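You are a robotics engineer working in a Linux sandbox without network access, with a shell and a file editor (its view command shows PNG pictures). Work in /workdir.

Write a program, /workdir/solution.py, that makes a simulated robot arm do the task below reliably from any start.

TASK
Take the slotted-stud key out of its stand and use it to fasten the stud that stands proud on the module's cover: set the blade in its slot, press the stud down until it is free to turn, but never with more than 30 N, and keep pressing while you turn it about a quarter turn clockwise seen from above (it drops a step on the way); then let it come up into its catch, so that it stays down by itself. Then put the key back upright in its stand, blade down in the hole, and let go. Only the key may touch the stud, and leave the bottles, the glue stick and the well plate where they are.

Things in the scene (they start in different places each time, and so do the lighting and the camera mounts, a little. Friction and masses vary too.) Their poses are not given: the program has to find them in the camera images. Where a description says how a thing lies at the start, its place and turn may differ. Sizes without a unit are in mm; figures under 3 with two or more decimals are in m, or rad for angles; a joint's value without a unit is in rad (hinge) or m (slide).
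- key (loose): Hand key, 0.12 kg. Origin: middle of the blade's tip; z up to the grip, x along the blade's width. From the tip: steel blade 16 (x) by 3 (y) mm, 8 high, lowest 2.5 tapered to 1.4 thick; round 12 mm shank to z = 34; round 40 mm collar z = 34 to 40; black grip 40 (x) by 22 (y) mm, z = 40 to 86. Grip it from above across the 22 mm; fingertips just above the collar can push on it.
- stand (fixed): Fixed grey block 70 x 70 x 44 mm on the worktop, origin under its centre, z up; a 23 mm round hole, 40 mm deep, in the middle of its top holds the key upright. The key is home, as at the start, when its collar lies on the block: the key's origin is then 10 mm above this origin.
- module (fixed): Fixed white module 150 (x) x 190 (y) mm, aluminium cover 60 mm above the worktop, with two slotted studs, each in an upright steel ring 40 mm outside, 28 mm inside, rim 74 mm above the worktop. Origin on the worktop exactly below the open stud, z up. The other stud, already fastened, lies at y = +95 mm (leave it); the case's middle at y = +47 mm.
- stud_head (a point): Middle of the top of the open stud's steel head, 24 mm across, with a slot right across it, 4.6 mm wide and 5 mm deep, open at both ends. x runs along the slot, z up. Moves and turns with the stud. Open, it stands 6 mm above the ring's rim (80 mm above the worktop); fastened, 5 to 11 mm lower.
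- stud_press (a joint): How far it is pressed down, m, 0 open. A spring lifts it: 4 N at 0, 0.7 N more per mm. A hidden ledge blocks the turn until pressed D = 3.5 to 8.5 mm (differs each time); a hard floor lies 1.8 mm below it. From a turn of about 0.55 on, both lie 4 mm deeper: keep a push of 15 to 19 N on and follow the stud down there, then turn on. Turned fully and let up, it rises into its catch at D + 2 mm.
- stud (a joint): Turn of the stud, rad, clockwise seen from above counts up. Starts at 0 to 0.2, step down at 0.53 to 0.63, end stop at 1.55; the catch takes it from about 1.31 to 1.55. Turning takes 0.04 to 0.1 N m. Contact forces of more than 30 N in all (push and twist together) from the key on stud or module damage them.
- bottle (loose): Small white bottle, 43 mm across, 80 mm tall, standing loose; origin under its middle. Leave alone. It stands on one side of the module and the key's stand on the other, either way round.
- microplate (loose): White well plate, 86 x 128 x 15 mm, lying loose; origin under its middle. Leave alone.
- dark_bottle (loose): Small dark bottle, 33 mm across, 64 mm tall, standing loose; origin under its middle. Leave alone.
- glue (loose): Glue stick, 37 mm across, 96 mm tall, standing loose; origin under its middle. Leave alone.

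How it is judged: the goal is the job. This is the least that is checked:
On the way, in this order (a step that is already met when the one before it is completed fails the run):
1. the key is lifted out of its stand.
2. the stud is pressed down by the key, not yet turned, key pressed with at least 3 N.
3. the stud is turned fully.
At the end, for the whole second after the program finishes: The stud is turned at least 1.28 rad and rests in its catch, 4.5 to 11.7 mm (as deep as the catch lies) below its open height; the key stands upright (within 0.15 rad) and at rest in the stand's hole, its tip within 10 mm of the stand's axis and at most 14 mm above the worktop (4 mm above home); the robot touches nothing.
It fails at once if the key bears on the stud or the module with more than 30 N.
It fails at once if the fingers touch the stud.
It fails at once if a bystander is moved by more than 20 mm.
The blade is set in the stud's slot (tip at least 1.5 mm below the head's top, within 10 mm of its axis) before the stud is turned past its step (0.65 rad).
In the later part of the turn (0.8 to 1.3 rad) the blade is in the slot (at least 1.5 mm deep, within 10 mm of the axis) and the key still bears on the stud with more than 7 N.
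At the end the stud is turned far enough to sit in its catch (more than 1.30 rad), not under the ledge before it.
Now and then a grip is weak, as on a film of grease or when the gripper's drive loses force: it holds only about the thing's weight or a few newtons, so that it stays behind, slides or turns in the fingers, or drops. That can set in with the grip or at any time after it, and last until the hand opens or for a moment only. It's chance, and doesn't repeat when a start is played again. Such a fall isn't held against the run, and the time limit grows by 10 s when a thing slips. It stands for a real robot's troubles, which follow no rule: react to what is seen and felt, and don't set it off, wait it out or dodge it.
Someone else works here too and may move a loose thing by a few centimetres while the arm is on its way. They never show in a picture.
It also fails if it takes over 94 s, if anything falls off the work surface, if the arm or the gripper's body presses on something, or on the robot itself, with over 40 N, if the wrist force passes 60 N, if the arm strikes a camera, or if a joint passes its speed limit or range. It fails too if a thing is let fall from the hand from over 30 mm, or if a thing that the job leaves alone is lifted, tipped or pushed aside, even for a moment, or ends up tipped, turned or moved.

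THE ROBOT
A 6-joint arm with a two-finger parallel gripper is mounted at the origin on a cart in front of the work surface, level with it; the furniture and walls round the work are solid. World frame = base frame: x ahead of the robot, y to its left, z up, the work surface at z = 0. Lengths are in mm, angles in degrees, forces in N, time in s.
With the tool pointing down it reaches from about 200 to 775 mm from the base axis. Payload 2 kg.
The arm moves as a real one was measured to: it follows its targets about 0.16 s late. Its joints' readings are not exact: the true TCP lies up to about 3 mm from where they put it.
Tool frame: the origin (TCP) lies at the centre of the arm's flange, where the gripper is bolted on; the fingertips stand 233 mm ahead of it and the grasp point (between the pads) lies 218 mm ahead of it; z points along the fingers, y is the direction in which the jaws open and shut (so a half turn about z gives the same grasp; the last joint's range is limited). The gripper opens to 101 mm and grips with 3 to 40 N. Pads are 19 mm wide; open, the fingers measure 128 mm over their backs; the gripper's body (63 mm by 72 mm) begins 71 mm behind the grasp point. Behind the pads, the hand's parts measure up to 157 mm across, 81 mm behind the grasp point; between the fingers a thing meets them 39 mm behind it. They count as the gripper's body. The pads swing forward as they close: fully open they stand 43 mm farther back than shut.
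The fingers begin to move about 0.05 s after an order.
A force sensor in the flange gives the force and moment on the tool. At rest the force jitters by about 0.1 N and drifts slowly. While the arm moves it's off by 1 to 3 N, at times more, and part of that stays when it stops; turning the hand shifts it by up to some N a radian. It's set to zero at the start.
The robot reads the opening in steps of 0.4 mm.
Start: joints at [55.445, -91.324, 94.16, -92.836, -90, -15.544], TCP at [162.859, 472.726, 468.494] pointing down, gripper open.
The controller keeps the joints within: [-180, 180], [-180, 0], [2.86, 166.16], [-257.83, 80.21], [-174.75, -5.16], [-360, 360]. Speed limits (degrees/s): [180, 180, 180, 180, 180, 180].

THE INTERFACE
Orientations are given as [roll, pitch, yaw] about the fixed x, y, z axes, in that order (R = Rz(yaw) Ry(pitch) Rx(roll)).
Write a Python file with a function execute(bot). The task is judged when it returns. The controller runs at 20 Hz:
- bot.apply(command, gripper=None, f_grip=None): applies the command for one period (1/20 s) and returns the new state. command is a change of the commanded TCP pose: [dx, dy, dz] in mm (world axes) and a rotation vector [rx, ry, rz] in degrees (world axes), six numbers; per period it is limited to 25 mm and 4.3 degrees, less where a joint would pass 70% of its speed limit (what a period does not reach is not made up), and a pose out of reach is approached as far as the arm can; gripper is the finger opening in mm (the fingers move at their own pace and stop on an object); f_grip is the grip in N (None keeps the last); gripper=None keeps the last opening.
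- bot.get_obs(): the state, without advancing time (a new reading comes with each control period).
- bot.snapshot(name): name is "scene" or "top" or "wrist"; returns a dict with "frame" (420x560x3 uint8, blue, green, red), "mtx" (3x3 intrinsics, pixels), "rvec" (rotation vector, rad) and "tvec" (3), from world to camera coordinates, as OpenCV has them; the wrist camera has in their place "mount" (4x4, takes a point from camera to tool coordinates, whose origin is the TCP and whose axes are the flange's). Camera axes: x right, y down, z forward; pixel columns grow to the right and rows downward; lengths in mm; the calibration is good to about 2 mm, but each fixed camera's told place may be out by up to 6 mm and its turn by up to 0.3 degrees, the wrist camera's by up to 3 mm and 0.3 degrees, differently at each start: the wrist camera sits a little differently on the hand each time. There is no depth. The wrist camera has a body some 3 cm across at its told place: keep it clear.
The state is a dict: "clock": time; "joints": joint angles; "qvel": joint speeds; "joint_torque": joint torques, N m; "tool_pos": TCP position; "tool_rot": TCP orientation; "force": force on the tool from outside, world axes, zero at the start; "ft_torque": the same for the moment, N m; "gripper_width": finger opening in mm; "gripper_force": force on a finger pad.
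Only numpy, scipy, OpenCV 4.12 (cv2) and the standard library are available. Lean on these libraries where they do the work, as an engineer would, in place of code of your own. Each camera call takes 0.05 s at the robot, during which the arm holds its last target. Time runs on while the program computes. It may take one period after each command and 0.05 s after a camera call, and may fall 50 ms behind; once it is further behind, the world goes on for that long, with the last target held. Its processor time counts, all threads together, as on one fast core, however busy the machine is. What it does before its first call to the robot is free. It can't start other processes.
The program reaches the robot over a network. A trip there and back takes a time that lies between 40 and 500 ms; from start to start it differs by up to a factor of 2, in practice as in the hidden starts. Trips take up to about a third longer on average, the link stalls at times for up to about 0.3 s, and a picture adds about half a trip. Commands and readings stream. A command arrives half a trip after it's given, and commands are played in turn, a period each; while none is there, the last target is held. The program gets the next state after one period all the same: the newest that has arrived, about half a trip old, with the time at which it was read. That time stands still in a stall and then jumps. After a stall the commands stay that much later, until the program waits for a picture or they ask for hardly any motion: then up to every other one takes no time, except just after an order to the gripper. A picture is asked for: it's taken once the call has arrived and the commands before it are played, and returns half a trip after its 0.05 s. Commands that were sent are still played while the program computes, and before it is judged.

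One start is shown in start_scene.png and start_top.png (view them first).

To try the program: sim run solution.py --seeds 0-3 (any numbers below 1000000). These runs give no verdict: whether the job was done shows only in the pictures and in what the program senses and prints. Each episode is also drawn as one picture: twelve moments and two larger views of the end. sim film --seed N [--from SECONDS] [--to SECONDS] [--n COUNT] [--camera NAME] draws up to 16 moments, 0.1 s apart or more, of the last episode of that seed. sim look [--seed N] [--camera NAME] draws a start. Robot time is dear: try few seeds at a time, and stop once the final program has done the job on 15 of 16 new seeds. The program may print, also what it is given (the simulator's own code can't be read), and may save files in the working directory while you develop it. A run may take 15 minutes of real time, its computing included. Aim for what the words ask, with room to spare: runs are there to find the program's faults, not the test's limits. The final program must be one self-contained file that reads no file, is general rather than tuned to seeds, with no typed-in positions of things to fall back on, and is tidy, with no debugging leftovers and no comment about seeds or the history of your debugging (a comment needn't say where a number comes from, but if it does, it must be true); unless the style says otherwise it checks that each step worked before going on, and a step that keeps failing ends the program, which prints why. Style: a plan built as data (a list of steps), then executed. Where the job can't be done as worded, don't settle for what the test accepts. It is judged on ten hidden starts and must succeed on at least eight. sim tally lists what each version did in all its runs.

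View /workdir/start_scene.png

View /workdir/start_top.png

```bash
cd /workdir; ls -la; sim --help; sim run --help; sim look --help; sim film --help; nproc; python3 -V
```

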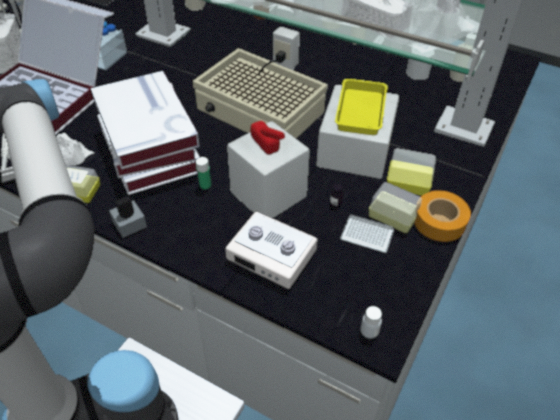

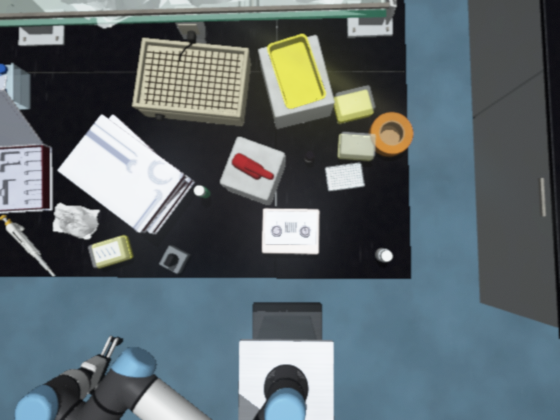

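```text
total 660
drwxr-xr-x  3 agent agent   4096 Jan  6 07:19 .
drwxr-xr-x 23 root  root    4096 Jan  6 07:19 ..
drwxr-xr-x  2 agent agent   4096 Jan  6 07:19 pics
-rw-r--r--  1 agent agent 393304 Jan  1  1970 start_scene.png
-rw-r--r--  1 agent agent 262434 Jan  1  1970 start_top.png
usage: sim [-h] {run,look,film,tally} ...

positional arguments:
  {run,look,film,tally}

options:
  -h, --help            show this help message and exit
usage: sim run [-h] [--seeds SEEDS] [--film] program

positional arguments:
  program

options:
  -h, --help     show this help message and exit
  --seeds SEEDS
  --film
usage: sim look [-h] [--seed SEED] [--camera CAMERA]

options:
  -h, --help       show this help message and exit
  --seed SEED
  --camera CAMERA
usage: sim film [-h] [--seed SEED] [--from START] [--to STOP] [--n N]
                [--camera CAMERA]

options:
  -h, --help       show this help message and exit
  --seed SEED
  --from START
  --to STOP
  --n N
  --camera CAMERA
4
Python 3.13.15
```

```bash
cd /workdir; for s in 1 2 3 4 5 6; do sim look --seed $s --camera top; done; sim look --seed 1 --camera wrist; sim look --seed 1; ls pics; sim tally
```

```text
picture: /workdir/pics/look_1.png
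picture: /workdir/pics/look_2.png
picture: /workdir/pics/look_3.png
picture: /workdir/pics/look_4.png
picture: /workdir/pics/look_5.png
picture: /workdir/pics/look_6.png
picture: /workdir/pics/look_7.png
picture: /workdir/pics/look_8.png
look_1.png
look_2.png
look_3.png
look_4.png
look_5.png
look_6.png
look_7.png
look_8.png
no runs yet
```

```bash
cd /workdir; python3 -c "
import cv2,numpy as np
im=[cv2.imread(f'pics/look_{i}.png') for i in range(1,9)]
print([i.shape for i in im])
cv2.imwrite('m.png',np.vstack([np.hstack(im[0:3]),np.hstack(im[3:6]),np.hstack(im[6:8]+[im[7]*0])]))"
```

View /workdir/m.png

```text
[(420, 560, 3), (420, 560, 3), (420, 560, 3), (420, 560, 3), (420, 560, 3), (420, 560, 3), (420, 560, 3), (420, 560, 3)]
```

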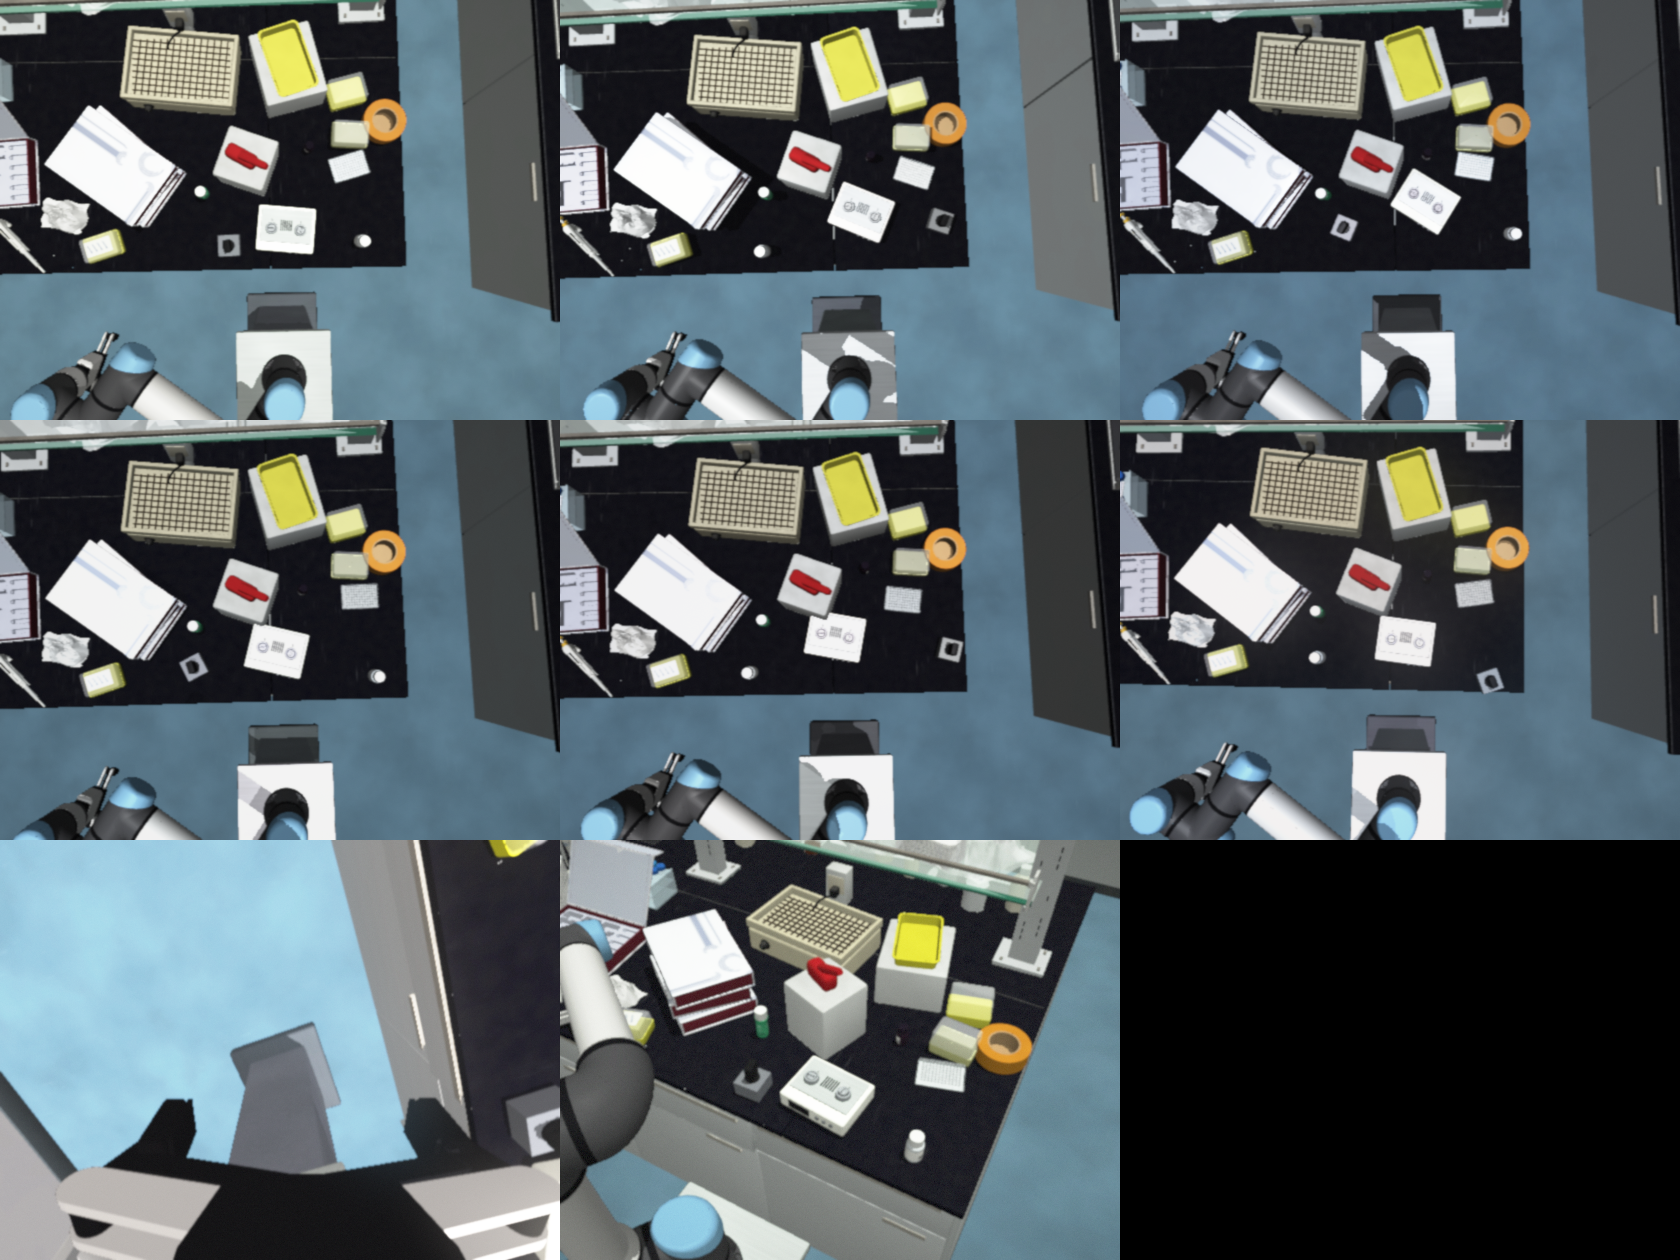

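```bash
cd /workdir; mkdir -p d; cat > p0.py <<'E'
import numpy as np, pickle, time
def execute(bot):
    np.set_printoptions(precision=3,suppress=True)
    o=bot.get_obs(); print(o)
    S={}
    for n in ('top','scene','wrist'):
        S[n]=bot.snapshot(n); print(n,{k:v for k,v in S[n].items() if k!='frame'}, bot.get_obs()['clock'])
    pickle.dump(S,open('d/first.pkl','wb'))
    for i in range(25):
        o=bot.apply([0,0,2 if i<6 else 0,0,0,0],gripper=50); print(i,o['clock'],o['tool_pos'],o['force'],o['gripper_width'])
E
sim run p0.py --seeds 1
```

```text
seed 1: ran (3.07 s)
  peaks (forces smoothed over 0.04 s; joint_speed as a share of its limit): {'wrist_N': 0.27, 'joint_speed': 0.03}
  printed:
    {'clock': 0.0, 'joints': array([ 55.445, -91.324,  94.16 , -92.836, -90.   , -15.544]), 'qvel': array([-0.01 , -0.002, -0.031,  0.034,  0.054,  0.02 ]), 'joint_torque': array([  0.023, -21.528, -22.503,  -2.42 ,   0.023,   0.021]), 'tool_pos': array([162.857, 472.726, 468.494]), 'tool_rot': array([180.   ,  -0.   ,  70.989]), 'force': array([0., 0., 0.]), 'ft_torque': array([0.013, 0.009, 0.005]), 'gripper_force': 0.0, 'gripper_width': 100.875}
    top {'mtx': array([[400.465,   0.   , 281.885],
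           [  0.   , 400.465, 203.603],
           [  0.   ,   0.   ,   1.   ]]), 'rvec': array([ 2.169, -2.211,  0.08 ]), 'tvec': array([  13.505,  577.629, 1345.466])} 0.1167
    scene {'mtx': array([[572.816,   0.   , 277.879],
           [  0.   , 572.816, 207.866],
           [  0.   ,   0.   ,   1.   ]]), 'rvec': array([ 2.107, -1.275,  0.489]), 'tvec': array([-270.809,  459.248, 1176.882])} 0.275
    wrist {'mtx': array([[320.994,   0.   , 282.51 ],
           [  0.   , 320.994, 209.121],
           [  0.   ,   0.   ,   1.   ]]), 'mount': array([[ 0.   , -0.923, -0.384, 86.075],
           [ 1.   ,  0.001, -0.   , -9.315],
           [ 0.   , -0.384,  0.923, 59.582],
           [ 0.   ,  0.   ,  0.   ,  1.   ]])} 0.4417
    0 0.4833 [162.855 472.722 468.498] [ 0.036 -0.106 -0.036] 100.875
    1 0.5417 [162.858 472.728 468.5  ] [ 0.101  0.211 -0.071] 100.875
    2 0.5833 [162.851 472.717 468.585] [ 0.016  0.254 -0.265] 99.75
    3 0.625 [162.853 472.72  469.042] [ 0.316  0.296 -0.549] 97.125
    4 0.6917 [162.866 472.729 470.571] [ 0.102  0.244 -0.913] 91.875
    5 0.7333 [162.868 472.731 471.88 ] [-0.399  0.384 -1.354] 87.37500000000001
    6 0.7917 [162.864 472.736 473.925] [-0.129  0.512 -0.591] 80.625
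    7 0.825 [162.872 472.737 475.158] [-0.087  0.42  -0.763] 76.5
    8 0.8667 [162.868 472.741 476.724] [-0.086  0.315 -0.5  ] 70.5
    9 0.9417 [162.863 472.735 478.835] [-0.212  0.928 -0.218] 58.87500000000001
    10 0.9917 [162.866 472.729 479.576] [-0.026  0.392 -0.55 ] 51.00000000000001
    11 1.0417 [162.858 472.728 479.988] [-0.161  0.028  0.054] 49.875
    12 1.0917 [162.859 472.729 480.219] [-0.13   0.297  0.007] 49.875
    13 1.1333 [162.856 472.724 480.334] [ 0.007  0.151 -0.276] 49.875
    14 1.1917 [162.867 472.73  480.417] [-0.038  0.191 -0.425] 49.875
    15 1.2417 [162.858 472.727 480.452] [ 0.183  0.235 -0.174] 49.875
    16 1.2833 [162.859 472.729 480.464] [ 0.11   0.318 -0.197] 49.875
    17 1.3333 [162.857 472.725 480.482] [ 0.104  0.339 -0.116] 49.875
    18 1.3833 [162.859 472.728 480.481] [ 0.138  0.34  -0.154] 49.875
    19 1.4417 [162.863 472.726 480.485] [ 0.097  0.246 -0.069] 49.875
    20 1.4667 [162.856 472.724 480.491] [ 0.23   0.379 -0.077] 49.875
    21 1.5333 [162.86  472.728 480.491] [ 0.024  0.268 -0.02 ] 49.875
    22 1.5833 [162.865 472.727 480.491] [ 0.032  0.129 -0.015] 49.875
    23 1.6417 [162.859 472.727 480.49 ] [ 0.233  0.369 -0.16 ] 49.875
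    24 1.6917 [162.862 472.723 480.497] [ 0.033  0.216 -0.155] 49.875
seed 1 drawn, picture: /workdir/pics/film_1_1.png
1 run
```

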